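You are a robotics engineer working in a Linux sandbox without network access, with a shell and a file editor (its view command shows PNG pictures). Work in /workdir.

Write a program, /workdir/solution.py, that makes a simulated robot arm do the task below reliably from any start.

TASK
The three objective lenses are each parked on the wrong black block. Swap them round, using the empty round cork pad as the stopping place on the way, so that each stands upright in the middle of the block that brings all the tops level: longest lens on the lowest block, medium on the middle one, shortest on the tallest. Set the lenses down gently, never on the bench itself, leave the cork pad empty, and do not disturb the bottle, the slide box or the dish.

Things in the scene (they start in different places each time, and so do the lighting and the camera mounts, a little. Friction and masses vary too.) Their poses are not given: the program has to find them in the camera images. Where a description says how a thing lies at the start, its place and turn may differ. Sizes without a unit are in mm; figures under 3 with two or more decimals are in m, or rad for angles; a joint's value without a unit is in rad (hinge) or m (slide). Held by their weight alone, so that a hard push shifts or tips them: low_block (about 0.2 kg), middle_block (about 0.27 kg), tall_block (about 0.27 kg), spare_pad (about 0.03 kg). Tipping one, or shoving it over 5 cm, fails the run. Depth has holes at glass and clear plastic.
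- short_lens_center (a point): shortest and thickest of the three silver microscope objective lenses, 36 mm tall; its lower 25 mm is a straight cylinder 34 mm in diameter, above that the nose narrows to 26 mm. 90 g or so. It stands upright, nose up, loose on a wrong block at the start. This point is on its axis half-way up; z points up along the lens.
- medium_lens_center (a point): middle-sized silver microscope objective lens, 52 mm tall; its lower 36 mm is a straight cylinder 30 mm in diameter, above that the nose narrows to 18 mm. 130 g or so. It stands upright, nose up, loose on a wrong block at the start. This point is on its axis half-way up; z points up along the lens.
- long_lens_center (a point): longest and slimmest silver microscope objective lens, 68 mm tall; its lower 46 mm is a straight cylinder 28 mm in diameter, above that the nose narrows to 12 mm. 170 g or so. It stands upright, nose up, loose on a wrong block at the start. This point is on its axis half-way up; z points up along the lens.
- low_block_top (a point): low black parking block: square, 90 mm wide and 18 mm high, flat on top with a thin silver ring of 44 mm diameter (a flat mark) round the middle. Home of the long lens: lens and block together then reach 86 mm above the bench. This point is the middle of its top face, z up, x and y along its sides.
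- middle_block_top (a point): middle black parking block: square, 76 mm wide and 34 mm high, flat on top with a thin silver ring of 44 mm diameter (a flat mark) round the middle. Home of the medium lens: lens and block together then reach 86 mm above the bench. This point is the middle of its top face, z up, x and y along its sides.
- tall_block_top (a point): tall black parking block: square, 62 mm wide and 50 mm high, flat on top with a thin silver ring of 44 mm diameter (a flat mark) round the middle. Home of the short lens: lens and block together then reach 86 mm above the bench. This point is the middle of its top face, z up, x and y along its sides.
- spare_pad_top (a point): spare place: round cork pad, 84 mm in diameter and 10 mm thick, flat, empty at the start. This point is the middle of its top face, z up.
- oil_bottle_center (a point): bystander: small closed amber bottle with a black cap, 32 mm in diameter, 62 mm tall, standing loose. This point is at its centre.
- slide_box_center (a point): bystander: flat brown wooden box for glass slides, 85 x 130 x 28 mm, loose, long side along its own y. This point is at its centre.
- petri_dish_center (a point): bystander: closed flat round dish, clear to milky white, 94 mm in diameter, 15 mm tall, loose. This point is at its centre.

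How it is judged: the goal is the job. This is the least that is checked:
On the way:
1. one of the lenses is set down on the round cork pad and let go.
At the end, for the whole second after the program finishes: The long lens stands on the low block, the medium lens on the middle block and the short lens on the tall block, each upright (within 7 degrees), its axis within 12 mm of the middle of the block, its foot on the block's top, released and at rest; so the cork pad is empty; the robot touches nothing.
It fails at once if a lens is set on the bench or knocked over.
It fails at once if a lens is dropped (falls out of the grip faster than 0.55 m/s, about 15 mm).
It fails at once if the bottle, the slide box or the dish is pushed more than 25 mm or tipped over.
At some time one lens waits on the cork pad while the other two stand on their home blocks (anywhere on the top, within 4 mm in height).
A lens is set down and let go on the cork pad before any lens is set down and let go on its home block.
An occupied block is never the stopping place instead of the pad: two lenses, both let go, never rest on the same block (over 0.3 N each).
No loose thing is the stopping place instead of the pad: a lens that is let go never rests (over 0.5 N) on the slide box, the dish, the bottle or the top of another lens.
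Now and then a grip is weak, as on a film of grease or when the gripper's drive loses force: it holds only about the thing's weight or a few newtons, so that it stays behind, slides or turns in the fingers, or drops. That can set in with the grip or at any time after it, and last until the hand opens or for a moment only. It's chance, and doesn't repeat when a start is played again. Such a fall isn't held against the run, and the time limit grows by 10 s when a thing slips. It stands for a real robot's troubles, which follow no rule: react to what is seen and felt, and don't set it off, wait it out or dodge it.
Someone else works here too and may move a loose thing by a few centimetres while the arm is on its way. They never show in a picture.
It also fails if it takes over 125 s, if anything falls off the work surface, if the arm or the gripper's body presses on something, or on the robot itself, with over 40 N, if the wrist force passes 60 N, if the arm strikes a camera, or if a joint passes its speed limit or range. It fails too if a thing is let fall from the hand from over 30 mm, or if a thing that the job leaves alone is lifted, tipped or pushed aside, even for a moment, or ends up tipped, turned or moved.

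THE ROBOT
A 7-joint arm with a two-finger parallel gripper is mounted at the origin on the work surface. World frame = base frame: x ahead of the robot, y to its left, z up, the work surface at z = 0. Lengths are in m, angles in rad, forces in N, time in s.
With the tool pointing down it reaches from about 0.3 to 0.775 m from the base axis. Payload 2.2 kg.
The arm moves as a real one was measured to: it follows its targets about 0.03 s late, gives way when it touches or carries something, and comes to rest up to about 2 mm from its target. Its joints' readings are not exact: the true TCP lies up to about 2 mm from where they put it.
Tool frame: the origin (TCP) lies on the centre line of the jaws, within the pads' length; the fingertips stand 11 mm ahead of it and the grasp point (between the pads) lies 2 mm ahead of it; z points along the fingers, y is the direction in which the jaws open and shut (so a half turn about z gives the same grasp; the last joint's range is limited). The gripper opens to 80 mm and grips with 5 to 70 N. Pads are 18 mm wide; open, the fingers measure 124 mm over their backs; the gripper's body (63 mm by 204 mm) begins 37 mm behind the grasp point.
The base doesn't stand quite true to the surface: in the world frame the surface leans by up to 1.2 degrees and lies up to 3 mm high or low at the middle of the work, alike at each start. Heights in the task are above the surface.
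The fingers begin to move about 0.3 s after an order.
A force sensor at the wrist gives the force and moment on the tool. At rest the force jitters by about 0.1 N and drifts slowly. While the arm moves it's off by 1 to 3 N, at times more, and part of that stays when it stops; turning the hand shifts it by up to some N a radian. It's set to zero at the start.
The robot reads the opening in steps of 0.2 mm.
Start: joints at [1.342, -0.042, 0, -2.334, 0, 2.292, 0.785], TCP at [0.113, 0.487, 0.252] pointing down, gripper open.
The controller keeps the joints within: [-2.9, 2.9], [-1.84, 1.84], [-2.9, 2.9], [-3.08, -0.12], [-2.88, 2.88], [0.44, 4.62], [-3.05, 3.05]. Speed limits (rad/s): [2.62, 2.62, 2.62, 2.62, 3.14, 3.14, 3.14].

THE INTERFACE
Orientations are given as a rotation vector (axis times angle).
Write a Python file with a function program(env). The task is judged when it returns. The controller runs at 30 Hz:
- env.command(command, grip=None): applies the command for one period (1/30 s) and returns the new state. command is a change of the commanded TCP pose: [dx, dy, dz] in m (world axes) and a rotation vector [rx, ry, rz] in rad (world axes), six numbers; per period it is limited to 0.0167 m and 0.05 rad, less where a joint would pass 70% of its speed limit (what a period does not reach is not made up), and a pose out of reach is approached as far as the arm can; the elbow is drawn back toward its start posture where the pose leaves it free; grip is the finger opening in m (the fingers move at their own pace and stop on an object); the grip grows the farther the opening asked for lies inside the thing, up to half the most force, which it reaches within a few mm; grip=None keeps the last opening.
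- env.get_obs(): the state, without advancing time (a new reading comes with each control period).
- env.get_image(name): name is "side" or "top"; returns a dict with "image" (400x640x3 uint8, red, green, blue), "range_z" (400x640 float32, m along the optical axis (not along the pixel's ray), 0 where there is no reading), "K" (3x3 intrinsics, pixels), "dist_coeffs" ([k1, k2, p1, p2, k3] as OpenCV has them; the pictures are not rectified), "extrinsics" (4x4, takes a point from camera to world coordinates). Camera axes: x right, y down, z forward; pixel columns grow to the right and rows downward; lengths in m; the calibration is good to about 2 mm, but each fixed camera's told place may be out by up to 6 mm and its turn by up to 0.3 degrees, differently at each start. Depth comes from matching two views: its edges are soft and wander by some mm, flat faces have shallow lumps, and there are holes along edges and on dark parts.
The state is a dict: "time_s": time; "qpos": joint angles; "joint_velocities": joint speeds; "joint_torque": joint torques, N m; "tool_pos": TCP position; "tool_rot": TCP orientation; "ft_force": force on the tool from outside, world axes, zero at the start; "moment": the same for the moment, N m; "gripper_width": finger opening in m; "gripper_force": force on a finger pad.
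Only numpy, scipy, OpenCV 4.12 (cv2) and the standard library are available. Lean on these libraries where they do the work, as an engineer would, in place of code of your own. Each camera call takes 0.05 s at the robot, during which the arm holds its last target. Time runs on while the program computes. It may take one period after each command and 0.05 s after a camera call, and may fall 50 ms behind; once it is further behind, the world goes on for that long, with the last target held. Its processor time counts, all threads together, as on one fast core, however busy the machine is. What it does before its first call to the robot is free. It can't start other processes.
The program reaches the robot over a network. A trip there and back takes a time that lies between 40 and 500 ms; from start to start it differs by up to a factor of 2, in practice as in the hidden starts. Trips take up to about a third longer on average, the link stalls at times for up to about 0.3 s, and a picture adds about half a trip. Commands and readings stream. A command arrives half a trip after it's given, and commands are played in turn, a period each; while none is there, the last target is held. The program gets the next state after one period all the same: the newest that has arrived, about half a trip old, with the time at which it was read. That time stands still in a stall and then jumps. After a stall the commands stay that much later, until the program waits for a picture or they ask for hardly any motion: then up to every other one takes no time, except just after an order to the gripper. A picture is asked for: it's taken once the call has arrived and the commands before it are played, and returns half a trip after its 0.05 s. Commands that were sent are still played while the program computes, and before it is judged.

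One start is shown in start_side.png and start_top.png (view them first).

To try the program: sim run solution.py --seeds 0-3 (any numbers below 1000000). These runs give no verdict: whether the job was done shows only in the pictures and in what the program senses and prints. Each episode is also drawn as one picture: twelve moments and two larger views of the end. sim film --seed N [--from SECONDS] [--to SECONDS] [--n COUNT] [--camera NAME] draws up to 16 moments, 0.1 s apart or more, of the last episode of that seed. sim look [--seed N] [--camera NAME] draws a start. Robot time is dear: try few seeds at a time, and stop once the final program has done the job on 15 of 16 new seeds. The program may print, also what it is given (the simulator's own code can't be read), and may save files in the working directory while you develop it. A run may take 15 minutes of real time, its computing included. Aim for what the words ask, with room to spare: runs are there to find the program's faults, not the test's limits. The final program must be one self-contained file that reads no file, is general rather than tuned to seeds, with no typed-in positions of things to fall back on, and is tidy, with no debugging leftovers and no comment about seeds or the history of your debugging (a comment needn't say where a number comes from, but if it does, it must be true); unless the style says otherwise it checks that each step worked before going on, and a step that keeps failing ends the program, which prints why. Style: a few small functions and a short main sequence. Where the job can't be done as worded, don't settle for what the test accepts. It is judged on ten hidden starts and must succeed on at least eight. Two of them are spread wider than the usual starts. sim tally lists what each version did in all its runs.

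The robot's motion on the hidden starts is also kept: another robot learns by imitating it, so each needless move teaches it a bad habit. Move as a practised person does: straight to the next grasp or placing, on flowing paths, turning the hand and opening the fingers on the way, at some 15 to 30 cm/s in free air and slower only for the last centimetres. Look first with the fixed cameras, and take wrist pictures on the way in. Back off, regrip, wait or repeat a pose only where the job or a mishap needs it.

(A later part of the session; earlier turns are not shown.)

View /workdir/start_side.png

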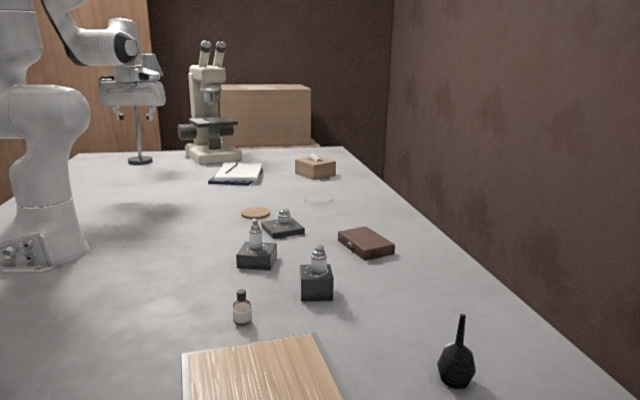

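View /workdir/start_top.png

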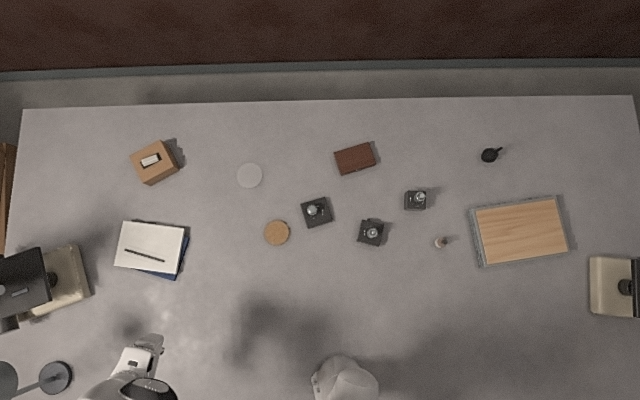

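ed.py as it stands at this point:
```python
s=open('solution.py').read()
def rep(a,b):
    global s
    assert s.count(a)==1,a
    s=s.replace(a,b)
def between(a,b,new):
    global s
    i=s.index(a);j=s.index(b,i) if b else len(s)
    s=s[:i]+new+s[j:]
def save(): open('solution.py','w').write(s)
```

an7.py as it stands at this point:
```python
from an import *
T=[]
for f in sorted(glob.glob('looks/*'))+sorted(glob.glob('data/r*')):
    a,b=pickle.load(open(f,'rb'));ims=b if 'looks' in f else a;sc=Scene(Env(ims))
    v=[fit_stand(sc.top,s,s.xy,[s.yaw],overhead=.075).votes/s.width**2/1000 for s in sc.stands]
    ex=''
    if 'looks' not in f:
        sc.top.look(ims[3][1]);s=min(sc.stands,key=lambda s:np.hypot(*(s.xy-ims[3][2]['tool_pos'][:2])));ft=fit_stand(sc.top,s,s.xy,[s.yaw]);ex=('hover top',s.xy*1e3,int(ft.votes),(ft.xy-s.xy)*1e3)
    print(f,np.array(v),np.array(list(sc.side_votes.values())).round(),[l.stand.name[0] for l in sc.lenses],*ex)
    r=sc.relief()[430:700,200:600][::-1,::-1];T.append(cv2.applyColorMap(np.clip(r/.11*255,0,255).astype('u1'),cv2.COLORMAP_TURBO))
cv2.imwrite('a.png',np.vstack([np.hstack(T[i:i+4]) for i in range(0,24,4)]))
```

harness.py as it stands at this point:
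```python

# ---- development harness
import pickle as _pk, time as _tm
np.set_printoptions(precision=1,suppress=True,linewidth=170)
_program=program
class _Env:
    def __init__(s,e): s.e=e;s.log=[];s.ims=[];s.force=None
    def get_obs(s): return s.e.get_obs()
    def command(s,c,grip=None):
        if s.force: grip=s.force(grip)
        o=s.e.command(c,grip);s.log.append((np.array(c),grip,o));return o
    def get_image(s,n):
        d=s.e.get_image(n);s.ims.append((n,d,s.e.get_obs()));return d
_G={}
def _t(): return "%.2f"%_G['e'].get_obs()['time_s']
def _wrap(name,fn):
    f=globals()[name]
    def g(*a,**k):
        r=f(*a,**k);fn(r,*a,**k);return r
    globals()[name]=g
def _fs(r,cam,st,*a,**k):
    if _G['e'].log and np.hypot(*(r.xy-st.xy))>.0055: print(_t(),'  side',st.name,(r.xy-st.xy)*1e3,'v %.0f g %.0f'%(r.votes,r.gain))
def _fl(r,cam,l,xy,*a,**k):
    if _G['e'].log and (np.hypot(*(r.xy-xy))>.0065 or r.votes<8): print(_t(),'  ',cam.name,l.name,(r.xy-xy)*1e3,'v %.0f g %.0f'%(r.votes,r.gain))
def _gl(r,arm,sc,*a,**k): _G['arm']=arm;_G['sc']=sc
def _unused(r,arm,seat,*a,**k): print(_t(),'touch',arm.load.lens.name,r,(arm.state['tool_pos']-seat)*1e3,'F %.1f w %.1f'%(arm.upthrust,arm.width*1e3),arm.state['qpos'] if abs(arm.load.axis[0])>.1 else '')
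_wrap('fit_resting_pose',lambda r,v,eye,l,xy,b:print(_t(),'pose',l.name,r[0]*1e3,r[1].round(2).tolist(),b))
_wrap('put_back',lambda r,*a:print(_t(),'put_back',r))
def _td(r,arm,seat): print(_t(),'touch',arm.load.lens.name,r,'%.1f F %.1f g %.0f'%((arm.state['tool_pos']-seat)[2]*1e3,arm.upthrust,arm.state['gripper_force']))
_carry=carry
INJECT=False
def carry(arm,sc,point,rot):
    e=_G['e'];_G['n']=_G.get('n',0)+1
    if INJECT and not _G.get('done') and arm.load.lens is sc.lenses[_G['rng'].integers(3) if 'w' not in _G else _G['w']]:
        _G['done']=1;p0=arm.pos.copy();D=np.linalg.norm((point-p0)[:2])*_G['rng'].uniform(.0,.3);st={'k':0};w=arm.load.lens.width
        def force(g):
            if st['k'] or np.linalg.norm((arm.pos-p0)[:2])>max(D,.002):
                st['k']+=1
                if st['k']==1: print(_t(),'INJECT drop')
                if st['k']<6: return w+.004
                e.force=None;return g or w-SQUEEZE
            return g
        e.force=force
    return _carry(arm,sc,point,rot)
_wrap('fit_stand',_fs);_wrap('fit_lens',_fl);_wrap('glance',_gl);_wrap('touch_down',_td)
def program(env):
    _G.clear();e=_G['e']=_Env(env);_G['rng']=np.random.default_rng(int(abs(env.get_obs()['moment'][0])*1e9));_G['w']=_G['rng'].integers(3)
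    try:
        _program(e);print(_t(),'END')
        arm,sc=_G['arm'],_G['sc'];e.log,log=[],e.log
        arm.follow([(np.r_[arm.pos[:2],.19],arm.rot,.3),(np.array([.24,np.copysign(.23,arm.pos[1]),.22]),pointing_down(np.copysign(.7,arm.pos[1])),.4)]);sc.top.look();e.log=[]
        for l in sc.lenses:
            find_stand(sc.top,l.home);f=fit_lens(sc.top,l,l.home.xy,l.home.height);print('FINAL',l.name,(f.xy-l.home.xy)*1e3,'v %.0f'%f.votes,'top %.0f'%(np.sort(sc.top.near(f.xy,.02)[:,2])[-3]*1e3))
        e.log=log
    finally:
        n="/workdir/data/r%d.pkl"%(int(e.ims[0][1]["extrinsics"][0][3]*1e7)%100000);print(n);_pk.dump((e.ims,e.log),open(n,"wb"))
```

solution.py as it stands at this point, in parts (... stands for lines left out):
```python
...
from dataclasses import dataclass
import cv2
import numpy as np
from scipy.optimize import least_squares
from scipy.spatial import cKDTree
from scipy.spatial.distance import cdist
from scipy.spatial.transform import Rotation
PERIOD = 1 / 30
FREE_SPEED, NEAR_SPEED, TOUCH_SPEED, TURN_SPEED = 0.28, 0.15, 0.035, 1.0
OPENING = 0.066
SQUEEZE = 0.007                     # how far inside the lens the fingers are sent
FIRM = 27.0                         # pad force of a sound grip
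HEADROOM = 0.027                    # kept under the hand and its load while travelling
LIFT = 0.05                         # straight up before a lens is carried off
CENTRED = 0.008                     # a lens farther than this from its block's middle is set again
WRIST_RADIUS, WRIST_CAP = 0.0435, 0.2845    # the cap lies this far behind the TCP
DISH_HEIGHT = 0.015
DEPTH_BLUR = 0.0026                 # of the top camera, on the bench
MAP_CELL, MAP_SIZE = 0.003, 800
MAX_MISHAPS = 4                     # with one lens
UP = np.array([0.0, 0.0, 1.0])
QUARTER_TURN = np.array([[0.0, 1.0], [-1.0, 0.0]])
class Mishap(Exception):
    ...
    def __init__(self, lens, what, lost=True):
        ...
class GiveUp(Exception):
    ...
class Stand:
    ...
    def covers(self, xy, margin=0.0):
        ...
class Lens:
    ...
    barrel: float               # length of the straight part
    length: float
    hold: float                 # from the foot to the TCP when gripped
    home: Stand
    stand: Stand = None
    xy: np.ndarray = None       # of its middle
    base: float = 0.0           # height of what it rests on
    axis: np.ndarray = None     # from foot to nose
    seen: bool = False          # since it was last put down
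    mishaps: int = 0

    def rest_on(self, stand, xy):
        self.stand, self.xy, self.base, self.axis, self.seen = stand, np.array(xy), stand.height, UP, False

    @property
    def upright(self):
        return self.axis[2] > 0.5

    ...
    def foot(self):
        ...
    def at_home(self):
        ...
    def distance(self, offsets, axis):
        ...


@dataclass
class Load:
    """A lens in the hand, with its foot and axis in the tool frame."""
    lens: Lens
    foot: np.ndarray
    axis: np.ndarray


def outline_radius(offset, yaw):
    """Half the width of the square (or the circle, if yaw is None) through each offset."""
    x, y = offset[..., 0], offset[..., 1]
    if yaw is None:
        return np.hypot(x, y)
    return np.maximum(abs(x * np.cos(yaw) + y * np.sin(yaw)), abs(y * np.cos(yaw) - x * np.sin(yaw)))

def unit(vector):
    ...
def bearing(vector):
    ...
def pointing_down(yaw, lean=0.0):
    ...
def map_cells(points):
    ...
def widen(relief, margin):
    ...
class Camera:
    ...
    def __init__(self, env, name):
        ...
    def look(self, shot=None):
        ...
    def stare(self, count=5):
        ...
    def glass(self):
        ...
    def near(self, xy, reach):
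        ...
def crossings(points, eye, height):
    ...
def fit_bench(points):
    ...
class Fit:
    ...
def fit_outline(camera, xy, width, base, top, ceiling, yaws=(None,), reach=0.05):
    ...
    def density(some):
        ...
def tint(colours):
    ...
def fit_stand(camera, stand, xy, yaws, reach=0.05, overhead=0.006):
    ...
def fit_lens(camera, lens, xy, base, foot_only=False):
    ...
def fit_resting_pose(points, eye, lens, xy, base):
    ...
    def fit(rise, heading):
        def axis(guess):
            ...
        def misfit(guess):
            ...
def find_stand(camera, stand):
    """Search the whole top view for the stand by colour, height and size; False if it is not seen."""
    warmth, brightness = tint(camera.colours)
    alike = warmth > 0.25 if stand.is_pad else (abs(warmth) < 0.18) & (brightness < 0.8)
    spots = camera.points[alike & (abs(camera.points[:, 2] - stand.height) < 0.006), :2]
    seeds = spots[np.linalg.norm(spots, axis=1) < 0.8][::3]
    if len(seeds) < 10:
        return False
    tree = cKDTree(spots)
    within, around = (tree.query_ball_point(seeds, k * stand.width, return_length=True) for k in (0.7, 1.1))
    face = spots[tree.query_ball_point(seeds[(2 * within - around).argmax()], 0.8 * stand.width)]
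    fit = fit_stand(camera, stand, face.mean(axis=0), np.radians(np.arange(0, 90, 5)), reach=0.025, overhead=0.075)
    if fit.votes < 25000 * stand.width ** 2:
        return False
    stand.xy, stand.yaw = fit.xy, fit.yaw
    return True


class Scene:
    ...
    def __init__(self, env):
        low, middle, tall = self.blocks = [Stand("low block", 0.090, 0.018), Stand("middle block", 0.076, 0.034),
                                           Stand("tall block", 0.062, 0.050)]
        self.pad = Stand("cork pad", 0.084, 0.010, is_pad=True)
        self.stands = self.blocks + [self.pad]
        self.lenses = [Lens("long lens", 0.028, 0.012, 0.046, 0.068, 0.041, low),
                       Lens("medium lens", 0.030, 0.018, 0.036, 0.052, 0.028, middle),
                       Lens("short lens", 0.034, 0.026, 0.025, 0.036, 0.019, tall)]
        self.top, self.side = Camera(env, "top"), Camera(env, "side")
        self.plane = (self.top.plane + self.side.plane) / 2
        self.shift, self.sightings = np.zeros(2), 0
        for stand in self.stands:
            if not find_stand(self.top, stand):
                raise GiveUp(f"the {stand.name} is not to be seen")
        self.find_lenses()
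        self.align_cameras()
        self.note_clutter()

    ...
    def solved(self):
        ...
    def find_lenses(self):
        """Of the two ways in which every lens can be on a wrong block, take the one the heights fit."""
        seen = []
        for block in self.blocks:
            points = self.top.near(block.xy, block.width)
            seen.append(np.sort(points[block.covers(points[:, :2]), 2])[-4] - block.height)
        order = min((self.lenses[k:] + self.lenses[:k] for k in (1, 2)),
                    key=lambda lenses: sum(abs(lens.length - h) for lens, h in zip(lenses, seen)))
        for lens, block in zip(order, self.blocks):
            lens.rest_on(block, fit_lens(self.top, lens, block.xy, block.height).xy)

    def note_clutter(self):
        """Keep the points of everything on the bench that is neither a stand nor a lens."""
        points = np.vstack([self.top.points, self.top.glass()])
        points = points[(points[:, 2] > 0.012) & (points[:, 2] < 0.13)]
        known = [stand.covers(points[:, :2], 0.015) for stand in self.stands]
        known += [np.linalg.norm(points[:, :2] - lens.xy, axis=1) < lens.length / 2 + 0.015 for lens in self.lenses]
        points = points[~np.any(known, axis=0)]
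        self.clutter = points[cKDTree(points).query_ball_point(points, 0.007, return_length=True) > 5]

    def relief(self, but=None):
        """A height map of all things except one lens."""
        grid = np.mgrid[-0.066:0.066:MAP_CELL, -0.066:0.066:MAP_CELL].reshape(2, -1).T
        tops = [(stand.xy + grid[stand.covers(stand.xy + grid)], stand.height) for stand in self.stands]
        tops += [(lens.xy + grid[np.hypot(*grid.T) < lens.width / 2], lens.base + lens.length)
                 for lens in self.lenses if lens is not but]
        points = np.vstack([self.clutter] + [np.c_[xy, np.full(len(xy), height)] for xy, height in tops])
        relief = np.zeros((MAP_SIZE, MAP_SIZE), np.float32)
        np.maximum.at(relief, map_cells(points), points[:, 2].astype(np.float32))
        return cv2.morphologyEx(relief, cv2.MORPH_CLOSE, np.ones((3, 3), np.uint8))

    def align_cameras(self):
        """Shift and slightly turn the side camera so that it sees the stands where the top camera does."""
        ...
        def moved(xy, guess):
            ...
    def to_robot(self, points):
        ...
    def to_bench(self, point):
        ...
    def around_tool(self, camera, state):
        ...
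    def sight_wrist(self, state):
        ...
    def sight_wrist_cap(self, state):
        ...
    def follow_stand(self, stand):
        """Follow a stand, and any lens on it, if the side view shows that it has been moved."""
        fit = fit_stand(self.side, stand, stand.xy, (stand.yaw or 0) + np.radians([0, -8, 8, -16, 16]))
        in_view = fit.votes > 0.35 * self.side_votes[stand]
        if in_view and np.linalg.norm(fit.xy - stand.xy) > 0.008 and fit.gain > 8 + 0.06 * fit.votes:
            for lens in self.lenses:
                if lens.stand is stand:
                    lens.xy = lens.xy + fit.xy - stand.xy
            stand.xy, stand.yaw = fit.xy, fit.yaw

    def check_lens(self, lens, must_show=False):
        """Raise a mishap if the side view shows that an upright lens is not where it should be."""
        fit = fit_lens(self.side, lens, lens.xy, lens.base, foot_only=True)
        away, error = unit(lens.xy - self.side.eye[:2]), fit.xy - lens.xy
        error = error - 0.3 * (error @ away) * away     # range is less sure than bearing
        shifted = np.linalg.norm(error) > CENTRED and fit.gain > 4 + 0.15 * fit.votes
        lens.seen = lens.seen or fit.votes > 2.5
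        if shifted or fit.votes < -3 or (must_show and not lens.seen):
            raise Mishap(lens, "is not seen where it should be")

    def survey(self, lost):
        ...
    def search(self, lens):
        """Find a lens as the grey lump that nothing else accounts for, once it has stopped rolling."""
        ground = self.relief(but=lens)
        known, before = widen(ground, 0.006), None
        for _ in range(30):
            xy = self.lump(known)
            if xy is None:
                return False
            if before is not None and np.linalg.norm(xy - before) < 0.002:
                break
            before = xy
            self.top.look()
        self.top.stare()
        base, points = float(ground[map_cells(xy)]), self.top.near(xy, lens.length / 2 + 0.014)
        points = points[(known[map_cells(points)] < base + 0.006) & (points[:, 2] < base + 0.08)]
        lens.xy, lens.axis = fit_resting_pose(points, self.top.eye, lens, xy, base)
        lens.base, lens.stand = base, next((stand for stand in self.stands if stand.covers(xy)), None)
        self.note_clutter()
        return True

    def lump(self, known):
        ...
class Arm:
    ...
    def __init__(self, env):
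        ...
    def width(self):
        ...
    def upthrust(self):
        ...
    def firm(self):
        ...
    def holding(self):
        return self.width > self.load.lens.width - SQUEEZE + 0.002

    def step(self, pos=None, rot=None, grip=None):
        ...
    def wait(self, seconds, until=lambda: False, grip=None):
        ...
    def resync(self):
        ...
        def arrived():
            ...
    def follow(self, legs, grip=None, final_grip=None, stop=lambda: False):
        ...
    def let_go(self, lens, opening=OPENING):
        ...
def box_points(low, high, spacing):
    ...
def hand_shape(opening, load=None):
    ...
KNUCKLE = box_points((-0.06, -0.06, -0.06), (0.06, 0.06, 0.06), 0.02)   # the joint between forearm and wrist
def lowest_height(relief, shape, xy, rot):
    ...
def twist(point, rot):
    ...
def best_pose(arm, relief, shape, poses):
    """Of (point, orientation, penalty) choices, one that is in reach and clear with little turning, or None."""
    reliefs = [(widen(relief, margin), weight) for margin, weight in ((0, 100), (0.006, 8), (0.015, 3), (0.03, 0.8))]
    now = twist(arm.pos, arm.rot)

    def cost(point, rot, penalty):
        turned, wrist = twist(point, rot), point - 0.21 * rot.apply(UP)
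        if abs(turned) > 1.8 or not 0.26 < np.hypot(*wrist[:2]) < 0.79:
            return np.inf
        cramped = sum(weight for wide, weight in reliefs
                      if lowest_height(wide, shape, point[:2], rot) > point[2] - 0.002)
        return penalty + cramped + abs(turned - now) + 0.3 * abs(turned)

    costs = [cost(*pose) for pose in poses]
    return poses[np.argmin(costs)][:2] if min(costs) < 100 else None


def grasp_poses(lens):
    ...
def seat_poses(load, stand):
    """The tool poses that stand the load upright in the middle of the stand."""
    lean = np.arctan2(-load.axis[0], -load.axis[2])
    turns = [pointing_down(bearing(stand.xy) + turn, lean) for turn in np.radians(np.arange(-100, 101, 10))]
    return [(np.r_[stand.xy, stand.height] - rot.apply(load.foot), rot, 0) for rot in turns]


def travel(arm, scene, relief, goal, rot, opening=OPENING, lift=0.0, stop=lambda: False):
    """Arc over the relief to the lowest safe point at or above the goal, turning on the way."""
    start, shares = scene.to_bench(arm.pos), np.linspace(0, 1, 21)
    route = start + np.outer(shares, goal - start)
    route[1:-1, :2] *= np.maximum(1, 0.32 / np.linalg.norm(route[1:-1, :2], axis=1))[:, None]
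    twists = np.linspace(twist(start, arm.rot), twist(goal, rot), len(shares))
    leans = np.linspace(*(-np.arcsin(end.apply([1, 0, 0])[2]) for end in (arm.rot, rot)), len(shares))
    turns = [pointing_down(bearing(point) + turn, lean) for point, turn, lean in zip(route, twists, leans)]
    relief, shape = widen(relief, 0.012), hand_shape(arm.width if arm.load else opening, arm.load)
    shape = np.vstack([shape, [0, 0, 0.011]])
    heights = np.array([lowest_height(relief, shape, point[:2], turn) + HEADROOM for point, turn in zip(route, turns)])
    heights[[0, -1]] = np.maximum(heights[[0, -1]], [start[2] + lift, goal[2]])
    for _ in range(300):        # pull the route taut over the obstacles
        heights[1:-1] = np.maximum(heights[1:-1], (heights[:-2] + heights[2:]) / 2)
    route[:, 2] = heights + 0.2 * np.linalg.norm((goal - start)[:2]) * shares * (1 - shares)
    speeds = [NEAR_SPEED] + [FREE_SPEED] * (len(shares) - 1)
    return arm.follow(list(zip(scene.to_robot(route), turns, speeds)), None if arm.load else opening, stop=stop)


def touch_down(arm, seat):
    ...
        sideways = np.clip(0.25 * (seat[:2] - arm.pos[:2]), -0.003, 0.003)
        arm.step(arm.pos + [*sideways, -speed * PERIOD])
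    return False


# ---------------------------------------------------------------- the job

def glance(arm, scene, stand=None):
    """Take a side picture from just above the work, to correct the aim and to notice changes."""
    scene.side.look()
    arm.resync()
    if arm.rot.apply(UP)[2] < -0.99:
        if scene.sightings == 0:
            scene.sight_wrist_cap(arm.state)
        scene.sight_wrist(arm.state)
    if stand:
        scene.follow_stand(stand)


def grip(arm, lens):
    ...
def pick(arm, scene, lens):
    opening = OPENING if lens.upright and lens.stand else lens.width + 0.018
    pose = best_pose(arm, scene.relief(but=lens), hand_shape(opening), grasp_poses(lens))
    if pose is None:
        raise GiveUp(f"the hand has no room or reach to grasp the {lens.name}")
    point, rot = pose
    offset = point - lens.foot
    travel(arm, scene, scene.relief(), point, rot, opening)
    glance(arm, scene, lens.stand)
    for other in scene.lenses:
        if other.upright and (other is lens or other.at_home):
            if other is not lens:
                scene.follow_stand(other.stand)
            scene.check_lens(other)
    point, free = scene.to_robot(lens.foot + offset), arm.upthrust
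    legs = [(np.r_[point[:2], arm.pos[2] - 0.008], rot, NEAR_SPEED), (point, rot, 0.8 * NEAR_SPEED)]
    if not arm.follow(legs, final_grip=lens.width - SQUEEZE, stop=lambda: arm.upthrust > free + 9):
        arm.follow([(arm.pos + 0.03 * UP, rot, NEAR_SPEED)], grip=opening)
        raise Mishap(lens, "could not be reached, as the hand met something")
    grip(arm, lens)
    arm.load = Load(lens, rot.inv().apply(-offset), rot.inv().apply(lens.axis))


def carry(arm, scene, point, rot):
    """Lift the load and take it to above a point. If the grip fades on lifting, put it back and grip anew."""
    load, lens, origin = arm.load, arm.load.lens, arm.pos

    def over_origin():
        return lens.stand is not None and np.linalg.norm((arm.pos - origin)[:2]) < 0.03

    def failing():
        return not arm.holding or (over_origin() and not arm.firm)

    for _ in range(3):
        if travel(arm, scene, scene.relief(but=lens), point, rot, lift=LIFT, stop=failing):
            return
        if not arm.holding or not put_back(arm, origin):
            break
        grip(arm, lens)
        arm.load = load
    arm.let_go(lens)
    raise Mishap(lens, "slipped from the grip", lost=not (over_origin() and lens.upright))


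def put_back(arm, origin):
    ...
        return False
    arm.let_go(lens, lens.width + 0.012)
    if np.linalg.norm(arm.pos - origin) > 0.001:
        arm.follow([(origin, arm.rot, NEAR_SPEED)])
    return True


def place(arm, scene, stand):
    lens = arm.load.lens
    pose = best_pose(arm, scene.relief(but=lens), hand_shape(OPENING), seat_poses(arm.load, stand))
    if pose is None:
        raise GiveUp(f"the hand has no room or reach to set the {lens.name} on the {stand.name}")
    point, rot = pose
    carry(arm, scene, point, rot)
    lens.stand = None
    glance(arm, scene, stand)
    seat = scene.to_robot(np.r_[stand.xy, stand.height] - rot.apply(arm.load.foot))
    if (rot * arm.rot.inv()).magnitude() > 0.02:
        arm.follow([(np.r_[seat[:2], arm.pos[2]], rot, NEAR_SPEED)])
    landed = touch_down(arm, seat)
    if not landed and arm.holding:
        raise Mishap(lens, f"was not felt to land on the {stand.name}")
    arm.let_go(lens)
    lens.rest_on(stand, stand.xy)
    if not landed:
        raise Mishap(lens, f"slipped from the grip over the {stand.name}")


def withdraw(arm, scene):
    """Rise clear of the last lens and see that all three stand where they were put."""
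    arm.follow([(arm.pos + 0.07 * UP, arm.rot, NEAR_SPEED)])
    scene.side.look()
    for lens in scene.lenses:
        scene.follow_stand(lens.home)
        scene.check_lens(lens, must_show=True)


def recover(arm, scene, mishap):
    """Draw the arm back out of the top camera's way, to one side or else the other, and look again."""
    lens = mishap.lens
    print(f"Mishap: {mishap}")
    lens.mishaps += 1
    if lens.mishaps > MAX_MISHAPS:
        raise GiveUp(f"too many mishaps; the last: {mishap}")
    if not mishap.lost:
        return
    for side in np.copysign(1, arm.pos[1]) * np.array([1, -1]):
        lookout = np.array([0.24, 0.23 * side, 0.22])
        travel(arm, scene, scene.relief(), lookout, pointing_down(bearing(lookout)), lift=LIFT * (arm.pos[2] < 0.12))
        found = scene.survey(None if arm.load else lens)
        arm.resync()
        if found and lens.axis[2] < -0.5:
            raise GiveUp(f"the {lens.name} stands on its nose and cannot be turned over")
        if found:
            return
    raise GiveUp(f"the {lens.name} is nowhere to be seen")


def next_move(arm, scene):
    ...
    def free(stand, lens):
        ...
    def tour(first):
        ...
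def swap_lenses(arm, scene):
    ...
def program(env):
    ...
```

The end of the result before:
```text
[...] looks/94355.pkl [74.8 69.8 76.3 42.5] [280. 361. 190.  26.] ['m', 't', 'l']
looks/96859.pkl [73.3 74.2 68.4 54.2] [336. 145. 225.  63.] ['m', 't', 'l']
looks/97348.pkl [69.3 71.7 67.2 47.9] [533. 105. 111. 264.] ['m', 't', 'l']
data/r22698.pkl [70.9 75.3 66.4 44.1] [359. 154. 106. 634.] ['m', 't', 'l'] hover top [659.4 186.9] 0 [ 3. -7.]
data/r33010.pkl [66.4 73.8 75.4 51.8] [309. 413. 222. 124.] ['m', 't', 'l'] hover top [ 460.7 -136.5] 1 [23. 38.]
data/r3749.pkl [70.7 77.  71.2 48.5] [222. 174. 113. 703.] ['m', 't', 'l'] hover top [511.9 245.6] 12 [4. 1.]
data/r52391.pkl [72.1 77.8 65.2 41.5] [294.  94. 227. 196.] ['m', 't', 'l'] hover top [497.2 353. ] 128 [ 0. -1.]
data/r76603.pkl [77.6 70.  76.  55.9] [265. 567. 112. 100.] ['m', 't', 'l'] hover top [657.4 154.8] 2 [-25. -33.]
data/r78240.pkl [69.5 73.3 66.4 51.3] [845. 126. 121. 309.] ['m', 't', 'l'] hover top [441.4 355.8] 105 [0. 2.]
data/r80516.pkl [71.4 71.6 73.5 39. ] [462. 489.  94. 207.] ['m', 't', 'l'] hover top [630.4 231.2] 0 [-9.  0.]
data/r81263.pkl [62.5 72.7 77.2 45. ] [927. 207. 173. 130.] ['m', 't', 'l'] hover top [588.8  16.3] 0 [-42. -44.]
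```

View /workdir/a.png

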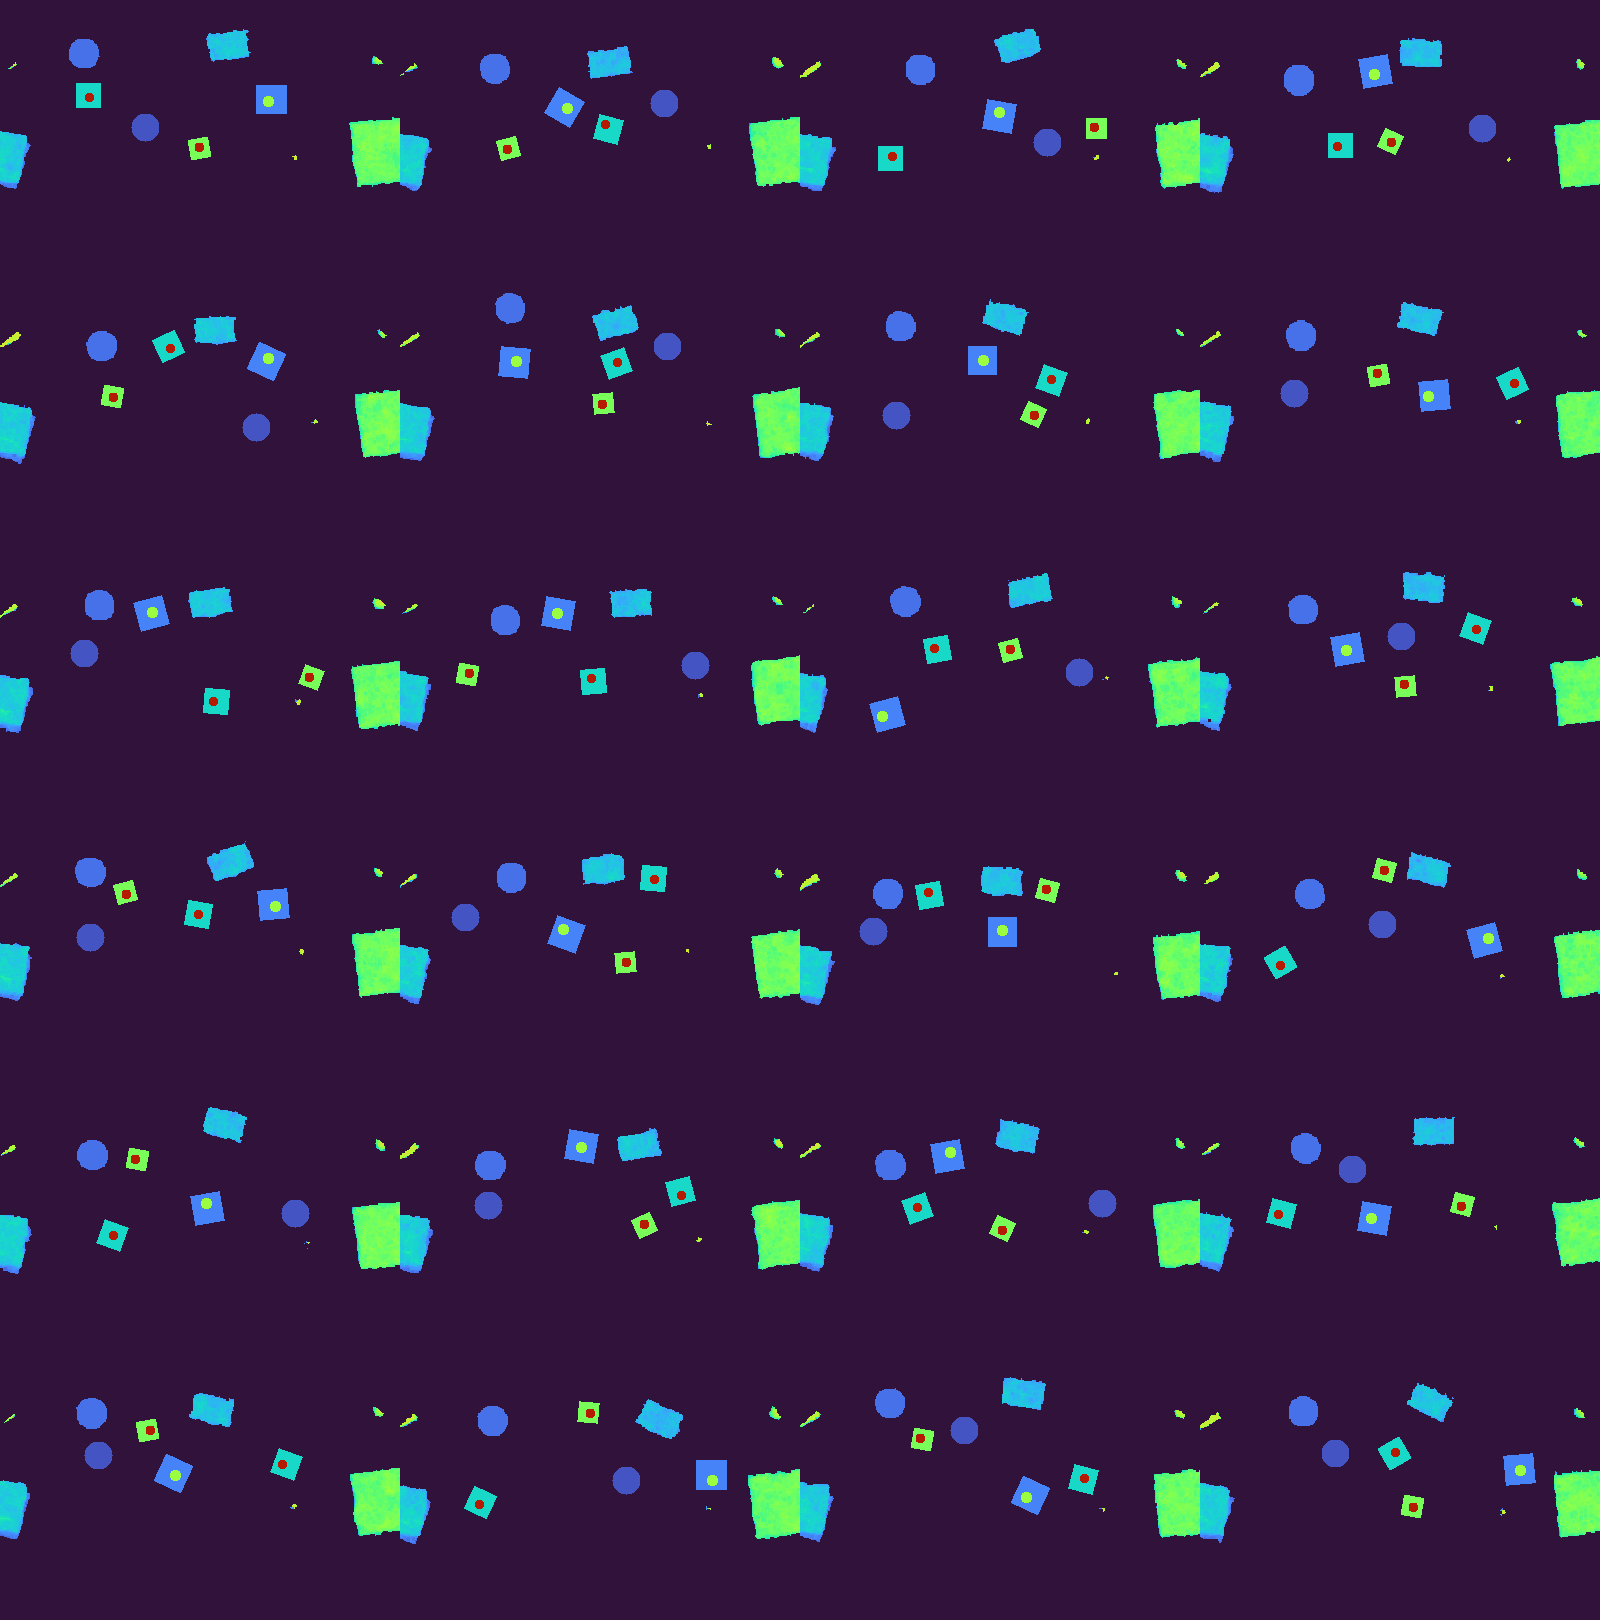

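```bash
cd /workdir; python3 - <<'E'
from ed import *
rep('cKDTree(points).query_ball_point(points, 0.007, return_length=True) > 5','cKDTree(points).query_ball_point(points, 0.009, return_length=True) > 4')
rep('''        points = np.vstack([self.clutter] + [np.c_[xy, np.full(len(xy), height)] for xy, height in tops])
        relief = np.zeros((MAP_SIZE, MAP_SIZE), np.float32)
        np.maximum.at(relief, map_cells(points), points[:, 2].astype(np.float32))
''','''        relief = np.zeros((MAP_SIZE, MAP_SIZE), np.float32)
        np.maximum.at(relief, map_cells(self.clutter), self.clutter[:, 2].astype(np.float32))
        relief = np.maximum(relief, widen(relief * (relief > 0.045), 0.009))    # of the bottle only the cap shows
        for xy, height in tops:
            np.maximum.at(relief, map_cells(xy), np.float32(height))
''')
rep('if fit.votes < 25000 * stand.width ** 2:','if fit.votes < (15000 if stand.is_pad else 30000) * stand.width ** 2:')
rep('''if the side view shows that it has been moved."""''','''if the side view shows it moved; False if it is hidden."""''')
rep('in_view = fit.votes > 0.35 * self.side_votes[stand]','in_view = fit.votes > max(35, 0.3 * self.side_votes[stand])')
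rep('8 + 0.06 * fit.votes','8 + 0.1 * fit.votes')
rep('''            stand.xy, stand.yaw = fit.xy, fit.yaw

''','''            stand.xy, stand.yaw = fit.xy, fit.yaw
        return in_view

''')
rep('''    reliefs = [(widen(relief, margin), weight) for margin, weight in ((0, 100), (0.006, 8), (0.015, 3), (0.03, 0.8))]
''','''    tall = (relief > poses[0][0][2]).astype(np.float32)
    reliefs = [(widen(relief + min(margin + 0.003, 0.012) * tall, margin), weight)
               for margin, weight in ((0, 100), (0.006, 8), (0.015, 3), (0.027, 0.6))]
''')
rep('''    axis: np.ndarray


def outline''','''    axis: np.ndarray
    surveyed: bool = False      # the scene has been seen from above while it was held


def outline''')
rep('opening=OPENING, lift=0.0, stop','opening=OPENING, stop')
rep('''    heights[[0, -1]] = np.maximum(heights[[0, -1]], [start[2] + lift, goal[2]])
''','''    heights[0] += LIFT - HEADROOM if arm.load else 0
    heights[[0, -1]] = np.maximum(heights[[0, -1]], [start[2], goal[2]])
''')
rep('point, rot, lift=LIFT, stop=failing','point, rot, stop=failing')
rep(', lift=LIFT * (arm.pos[2] < 0.12))',')')
rep('''    shape = np.vstack([shape, [0, 0, 0.011]])
''','''    shape = np.vstack([shape, [0, 0, 0.011]])       # also clear a lens that stands between the fingers
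''')
rep('def glance(arm, scene, stand=None):','def glance(arm, scene):')
rep('''    if stand:
        scene.follow_stand(stand)
''','')
rep('''    glance(arm, scene, lens.stand)
    for other in scene.lenses:
        if other.upright and (other is lens or other.at_home):
            if other is not lens:
                scene.follow_stand(other.stand)
            scene.check_lens(other)
''','''    glance(arm, scene)
    for other in scene.lenses:
        if other.upright and (other is lens or not other.seen):
            scene.check_lens(other)
''')
rep('''        fit = fit_lens(self.side, lens, lens.xy, lens.base, foot_only=True)
''','''        if lens.stand:
            self.follow_stand(lens.stand)
        fit = fit_lens(self.side, lens, lens.xy, lens.base, foot_only=True)
''')
rep('''        scene.follow_stand(lens.home)
''','')
rep('''block.height).xy)

''','''block.height).xy)
            lens.seen = True

''')
rep('''        self.note_clutter()
        return True''','''        lens.seen = True
        self.note_clutter()
        return True''')
between('def place(','    landed = ','''def choose_seat(arm, scene, stand):
    lens = arm.load.lens
    pose = best_pose(arm, scene.relief(but=lens), hand_shape(OPENING), seat_poses(arm.load, stand))
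    if pose is None:
        raise GiveUp(f"the hand has no room or reach to set the {lens.name} on the {stand.name}")
    return pose


def place(arm, scene, stand):
    lens, planned = arm.load.lens, stand.xy
    point, rot = choose_seat(arm, scene, stand)
    carry(arm, scene, point, rot)
    lens.stand = None
    glance(arm, scene)
    if not scene.follow_stand(stand) and not arm.load.surveyed:
        arm.load.surveyed = True
        raise Mishap(lens, f"cannot be set down yet, as the {stand.name} is hidden")
    if not np.array_equal(stand.xy, planned):
        point, better = choose_seat(arm, scene, stand)
        rot = better if (better * rot.inv()).magnitude() > 0.13 else rot
    if (rot * arm.rot.inv()).magnitude() > 0.02:
        travel(arm, scene, scene.relief(but=lens), point, rot)
    seat = scene.to_robot(np.r_[stand.xy, stand.height] - rot.apply(arm.load.foot))
''')
save()
E
python3 an7.py >/dev/null; ls -tr looks; sed -n '/^# -* the job/,$p' solution.py
```

View /workdir/a.png

```text
64613.pkl
8711.pkl
28876.pkl
55510.pkl
10450.pkl
97348.pkl
94355.pkl
35344.pkl
21730.pkl
96859.pkl
52401.pkl
31565.pkl
23747.pkl
70921.pkl
1173.pkl
55054.pkl
# ---------------------------------------------------------------- the job

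def glance(arm, scene):
    """Take a side picture from just above the work, to correct the aim and to notice changes."""
    scene.side.look()
    arm.resync()
    if arm.rot.apply(UP)[2] < -0.99:
        if scene.sightings == 0:
            scene.sight_wrist_cap(arm.state)
        scene.sight_wrist(arm.state)


def grip(arm, lens):
    """Close the fingers on the lens, afresh if the grip is weak."""
    for _ in range(3):
        arm.wait(1.5, lambda: arm.firm or arm.width < lens.width + 0.001, grip=lens.width - SQUEEZE)
        firm = arm.wait(0.3, lambda: arm.firm and arm.width < lens.width + 0.001)
        if abs(arm.width - lens.width) > 0.002:
            break
        if firm:
            return
        arm.let_go(lens, lens.width + 0.012)
    arm.let_go(lens)
    raise Mishap(lens, "could not be gripped firmly")


def pick(arm, scene, lens):
    opening = OPENING if lens.upright and lens.stand else lens.width + 0.018
    pose = best_pose(arm, scene.relief(but=lens), hand_shape(opening), grasp_poses(lens))
    if pose is None:
        raise GiveUp(f"the hand has no room or reach to grasp the {lens.name}")
    point, rot = pose
    offset = point - lens.foot
    travel(arm, scene, scene.relief(), point, rot, opening)
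    glance(arm, scene)
    for other in scene.lenses:
        if other.upright and (other is lens or not other.seen):
            scene.check_lens(other)
    point, free = scene.to_robot(lens.foot + offset), arm.upthrust
    legs = [(np.r_[point[:2], arm.pos[2] - 0.008], rot, NEAR_SPEED), (point, rot, 0.8 * NEAR_SPEED)]
    if not arm.follow(legs, final_grip=lens.width - SQUEEZE, stop=lambda: arm.upthrust > free + 9):
        arm.follow([(arm.pos + 0.03 * UP, rot, NEAR_SPEED)], grip=opening)
        raise Mishap(lens, "could not be reached, as the hand met something")
    grip(arm, lens)
    arm.load = Load(lens, rot.inv().apply(-offset), rot.inv().apply(lens.axis))


def carry(arm, scene, point, rot):
    """Lift the load and take it to above a point. If the grip fades on lifting, put it back and grip anew."""
    load, lens, origin = arm.load, arm.load.lens, arm.pos

    def over_origin():
        return lens.stand is not None and np.linalg.norm((arm.pos - origin)[:2]) < 0.03

    def failing():
        return not arm.holding or (over_origin() and not arm.firm)

    for _ in range(3):
        if travel(arm, scene, scene.relief(but=lens), point, rot, stop=failing):
            return
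        if not arm.holding or not put_back(arm, origin):
            break
        grip(arm, lens)
        arm.load = load
    arm.let_go(lens)
    raise Mishap(lens, "slipped from the grip", lost=not (over_origin() and lens.upright))


def put_back(arm, origin):
    """Return a sliding load to where it was lifted and slacken the fingers; False if it fell first."""
    lens, level = arm.load.lens, min(arm.pos[2], origin[2] + 0.012)
    if not arm.follow([(np.r_[origin[:2], level], arm.rot, NEAR_SPEED), (origin, arm.rot, TOUCH_SPEED)],
                      stop=lambda: not arm.holding or arm.upthrust > 8) and not arm.holding:
        return False
    arm.let_go(lens, lens.width + 0.012)
    if np.linalg.norm(arm.pos - origin) > 0.001:
        arm.follow([(origin, arm.rot, NEAR_SPEED)])
    return True


def choose_seat(arm, scene, stand):
    lens = arm.load.lens
    pose = best_pose(arm, scene.relief(but=lens), hand_shape(OPENING), seat_poses(arm.load, stand))
    if pose is None:
        raise GiveUp(f"the hand has no room or reach to set the {lens.name} on the {stand.name}")
    return pose


def place(arm, scene, stand):
    lens, planned = arm.load.lens, stand.xy
    point, rot = choose_seat(arm, scene, stand)
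    carry(arm, scene, point, rot)
    lens.stand = None
    glance(arm, scene)
    if not scene.follow_stand(stand) and not arm.load.surveyed:
        arm.load.surveyed = True
        raise Mishap(lens, f"cannot be set down yet, as the {stand.name} is hidden")
    if not np.array_equal(stand.xy, planned):
        point, better = choose_seat(arm, scene, stand)
        rot = better if (better * rot.inv()).magnitude() > 0.13 else rot
    if (rot * arm.rot.inv()).magnitude() > 0.02:
        travel(arm, scene, scene.relief(but=lens), point, rot)
    seat = scene.to_robot(np.r_[stand.xy, stand.height] - rot.apply(arm.load.foot))
    landed = touch_down(arm, seat)
    if not landed and arm.holding:
        raise Mishap(lens, f"was not felt to land on the {stand.name}")
    arm.let_go(lens)
    lens.rest_on(stand, stand.xy)
    if not landed:
        raise Mishap(lens, f"slipped from the grip over the {stand.name}")


def withdraw(arm, scene):
    """Rise clear of the last lens and see that all three stand where they were put."""
    arm.follow([(arm.pos + 0.07 * UP, arm.rot, NEAR_SPEED)])
    scene.side.look()
    for lens in scene.lenses:
        scene.check_lens(lens, must_show=True)


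def recover(arm, scene, mishap):
    """Draw the arm back out of the top camera's way, to one side or else the other, and look again."""
    lens = mishap.lens
    print(f"Mishap: {mishap}")
    lens.mishaps += 1
    if lens.mishaps > MAX_MISHAPS:
        raise GiveUp(f"too many mishaps; the last: {mishap}")
    if not mishap.lost:
        return
    for side in np.copysign(1, arm.pos[1]) * np.array([1, -1]):
        lookout = np.array([0.24, 0.23 * side, 0.22])
        travel(arm, scene, scene.relief(), lookout, pointing_down(bearing(lookout)))
        found = scene.survey(None if arm.load else lens)
        arm.resync()
        if found and lens.axis[2] < -0.5:
            raise GiveUp(f"the {lens.name} stands on its nose and cannot be turned over")
        if found:
            return
    raise GiveUp(f"the {lens.name} is nowhere to be seen")


def next_move(arm, scene):
    """The next (lens, stand): a lens that is held or has fallen, else one whose home is free, else one for the pad."""
    def free(stand, lens):
        return all(other.stand is not stand for other in scene.lenses if other is not lens)

    def tour(first):
        second = next((lens for lens in astray if lens.home is first.stand), first)
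        stops = [arm.pos[:2], first.xy, scene.pad.xy, second.xy, first.xy, first.home.xy, second.xy, scene.pad.xy,
                 first.home.xy]
        return np.linalg.norm(np.diff(stops, axis=0), axis=1).sum()

    astray = [lens for lens in scene.lenses if not lens.at_home]
    astray = [lens for lens in astray if lens.stand is None or not lens.upright] or astray
    for lens in sorted(astray, key=lambda lens: lens.stand is scene.pad):
        if free(lens.home, lens):
            return lens, lens.home
    lens = min(astray, key=tour)
    if not free(scene.pad, lens):
        raise GiveUp(f"there is no free place for the {lens.name}")
    return lens, scene.pad


def swap_lenses(arm, scene):
    while not scene.solved:
        try:
            lens, stand = next_move(arm, scene)
            if arm.load is None:
                pick(arm, scene, lens)
            place(arm, scene, stand)
            if scene.solved:
                withdraw(arm, scene)
        except Mishap as mishap:
            recover(arm, scene, mishap)


def program(env):
    try:
        swap_lenses(Arm(env), Scene(env))
        print("Done: each lens stands on its own block.")
    except GiveUp as reason:
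        print(f"Stopped: {reason}.")
```

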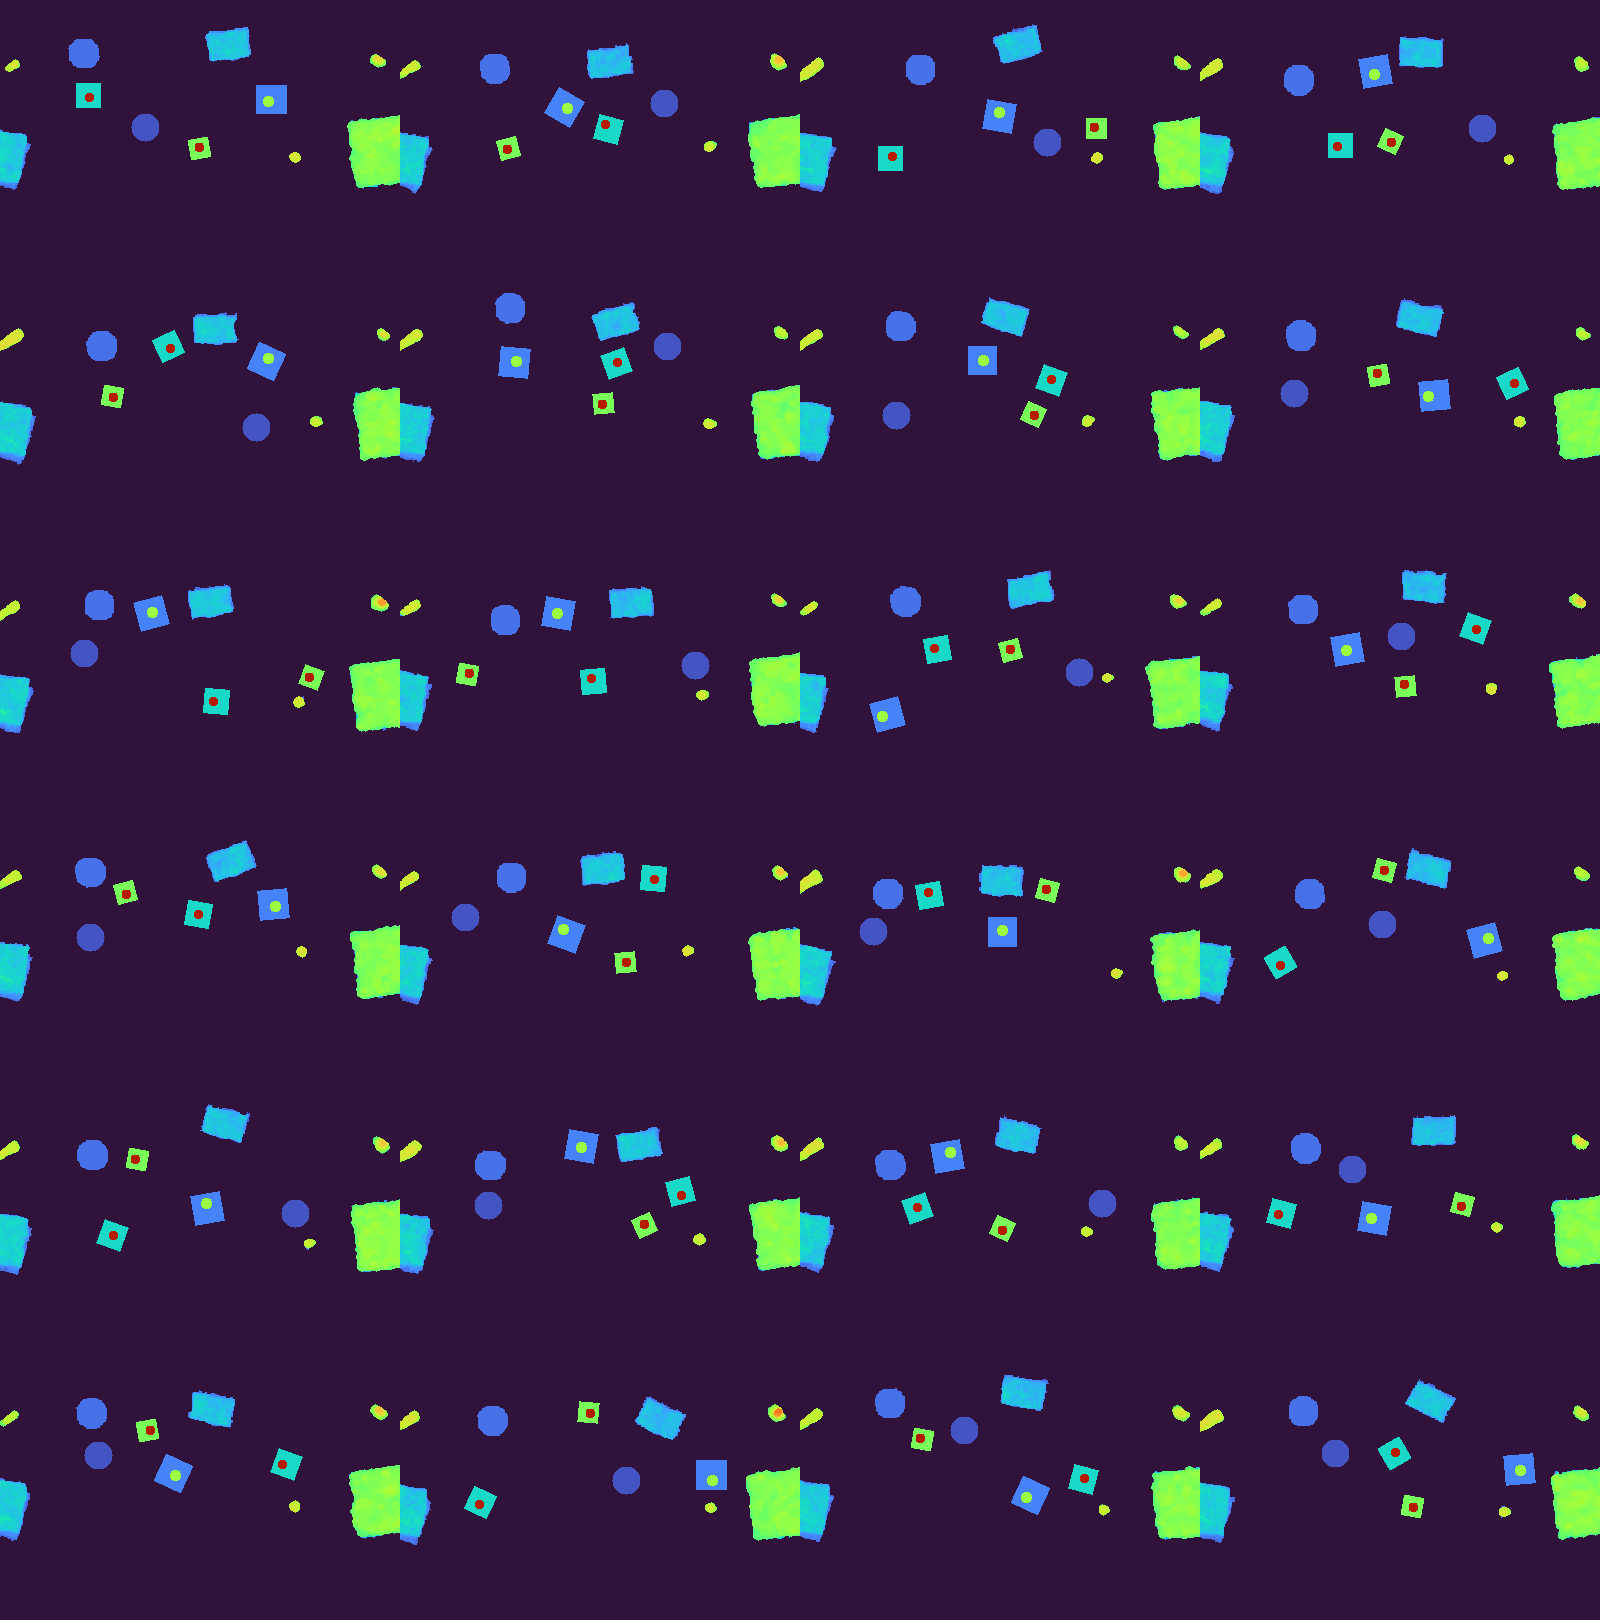

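```bash
cd /workdir; python3 - <<'E'
from ed import *
rep('return self.width > self.load.lens.width - SQUEEZE + 0.002','return self.state["gripper_force"] > 2 or self.width > self.load.lens.width - SQUEEZE + 0.002')
rep('opening=OPENING, stop','opening=OPENING, rise_to=0.0, stop')
rep('''    heights[0] += LIFT - HEADROOM if arm.load else 0
''','')
rep('[start[2], goal[2]])','[max(start[2], rise_to), goal[2]])')
between('    for _ in range(3):\n        if travel','def put_back','''    for _ in range(4):
        if travel(arm, scene, scene.relief(but=lens), point, rot, rise_to=lens.base + lens.hold + LIFT, stop=failing):
            return
        if arm.holding and over_origin() and put_back(arm, origin):
            grip(arm, lens)
            arm.load = load
        if not arm.holding:
            arm.let_go(lens)
            raise Mishap(lens, "slipped from the grip", lost=not (over_origin() and lens.upright))
    raise GiveUp(f"the grip on the {lens.name} keeps failing")


''')
rep('''        arm.load.surveyed = True
        raise''','''        raise''')
rep('''        arm.resync()
        if found and''','''        arm.resync()
        if arm.load:
            arm.load.surveyed = True
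        if found and''')
rep('''    lens, level = arm.load.lens, min(arm.pos[2], origin[2] + 0.012)
    if not arm.follow([(np.r_[origin[:2], level], arm.rot, NEAR_SPEED), (origin, arm.rot, TOUCH_SPEED)],
                      stop=lambda: not arm.holding or arm.upthrust > 8) and not arm.holding:
''','''    lens, level = arm.load.lens, min(arm.pos[2], origin[2] + 0.012)
    print(f"The grip on the {lens.name} is fading; putting it back.")
    arm.follow([(np.r_[origin[:2], level], arm.rot, NEAR_SPEED), (origin, arm.rot, TOUCH_SPEED)],
               stop=lambda: not arm.holding or arm.upthrust > 8)
    if not arm.holding:
''')
rep('''            return
        arm.let_go(lens, lens.width + 0.012)''','''            return
        print(f"The grip on the {lens.name} is weak; gripping again.")
        arm.let_go(lens, lens.width + 0.012)''')
save()
h=open('harness.py').read().replace("_wrap('put_back',lambda r,*a:print(_t(),'put_back',r))\n","");open('harness.py','w').write(h)
E
mkdir -p old5; mv data/r* old5; cat solution.py harness.py > dev.py; sim run dev.py --seeds 100,106,109
```

```text
seed 100: ran (32.82 s, 0.38 s of it while the program computed)
  peaks (forces smoothed over 0.04 s; joint_speed as a share of its limit): {'wrist_N': 7.65, 'joint_speed': 0.6}
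  printed:
    7.74 touch medium lens True -2.2 F 14.3 g 35
    14.78 touch short lens True 0.4 F 2.8 g 35
    21.42 touch long lens True -1.1 F 2.4 g 35
    28.05 touch medium lens True 1.8 F 3.8 g 35
    Done: each lens stands on its own block.
    29.51 END
    FINAL long lens [0. 1.] v 29 top 80
    FINAL medium lens [-2.  1.] v 49 top 88
    FINAL short lens [ 2. -2.] v 54 top 87
    /workdir/data/r28876.pkl
seed 106: ran (35.27 s, 0.41 s of it while the program computed)
  peaks (forces smoothed over 0.04 s; joint_speed as a share of its limit): {'wrist_N': 8.19, 'joint_speed': 0.49}
  printed:
    8.55 touch medium lens True 1.1 F 3.4 g 35
    11.08    side medium lens [ 6. -5.] v 20 g 3
    15.21 touch short lens True -1.1 F 4.6 g 35
    21.09 touch long lens True 1.1 F 1.5 g 35
    The grip on the medium lens is fading; putting it back.
    30.68 touch medium lens True -0.6 F 2.8 g 35
    32.23    side long lens [0. 3.] v 4 g 0
    Done: each lens stands on its own block.
    32.23 END
    FINAL long lens [-2. -5.] v 31 top 79
    FINAL medium lens [-2. -3.] v 42 top 85
    FINAL short lens [ 1. -2.] v 67 top 91
    /workdir/data/r35344.pkl
seed 109: ran (36.2 s, 0.39 s of it while the program computed)
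  peaks (forces smoothed over 0.04 s; joint_speed as a share of its limit): {'wrist_N': 9.06, 'joint_speed': 0.42}
  printed:
    7.74 touch long lens True -1.6 F 9.9 g 35
    15.53 touch medium lens True 0.6 F 3.5 g 35
    The grip on the short lens is fading; putting it back.
    25.27 touch short lens True -0.0 F 3.2 g 35
    31.26 touch long lens True 0.4 F 6.1 g 35
    Done: each lens stands on its own block.
    32.99 END
    FINAL long lens [-4.  1.] v 30 top 76
    FINAL medium lens [3. 2.] v 39 top 88
    FINAL short lens [-1.  7.] v 55 top 87
    /workdir/data/r21730.pkl
seed 100 drawn, picture: /workdir/pics/film_53_100.png
seed 106 drawn, picture: /workdir/pics/film_53_106.png
seed 109 drawn, picture: /workdir/pics/film_53_109.png
3 run
```

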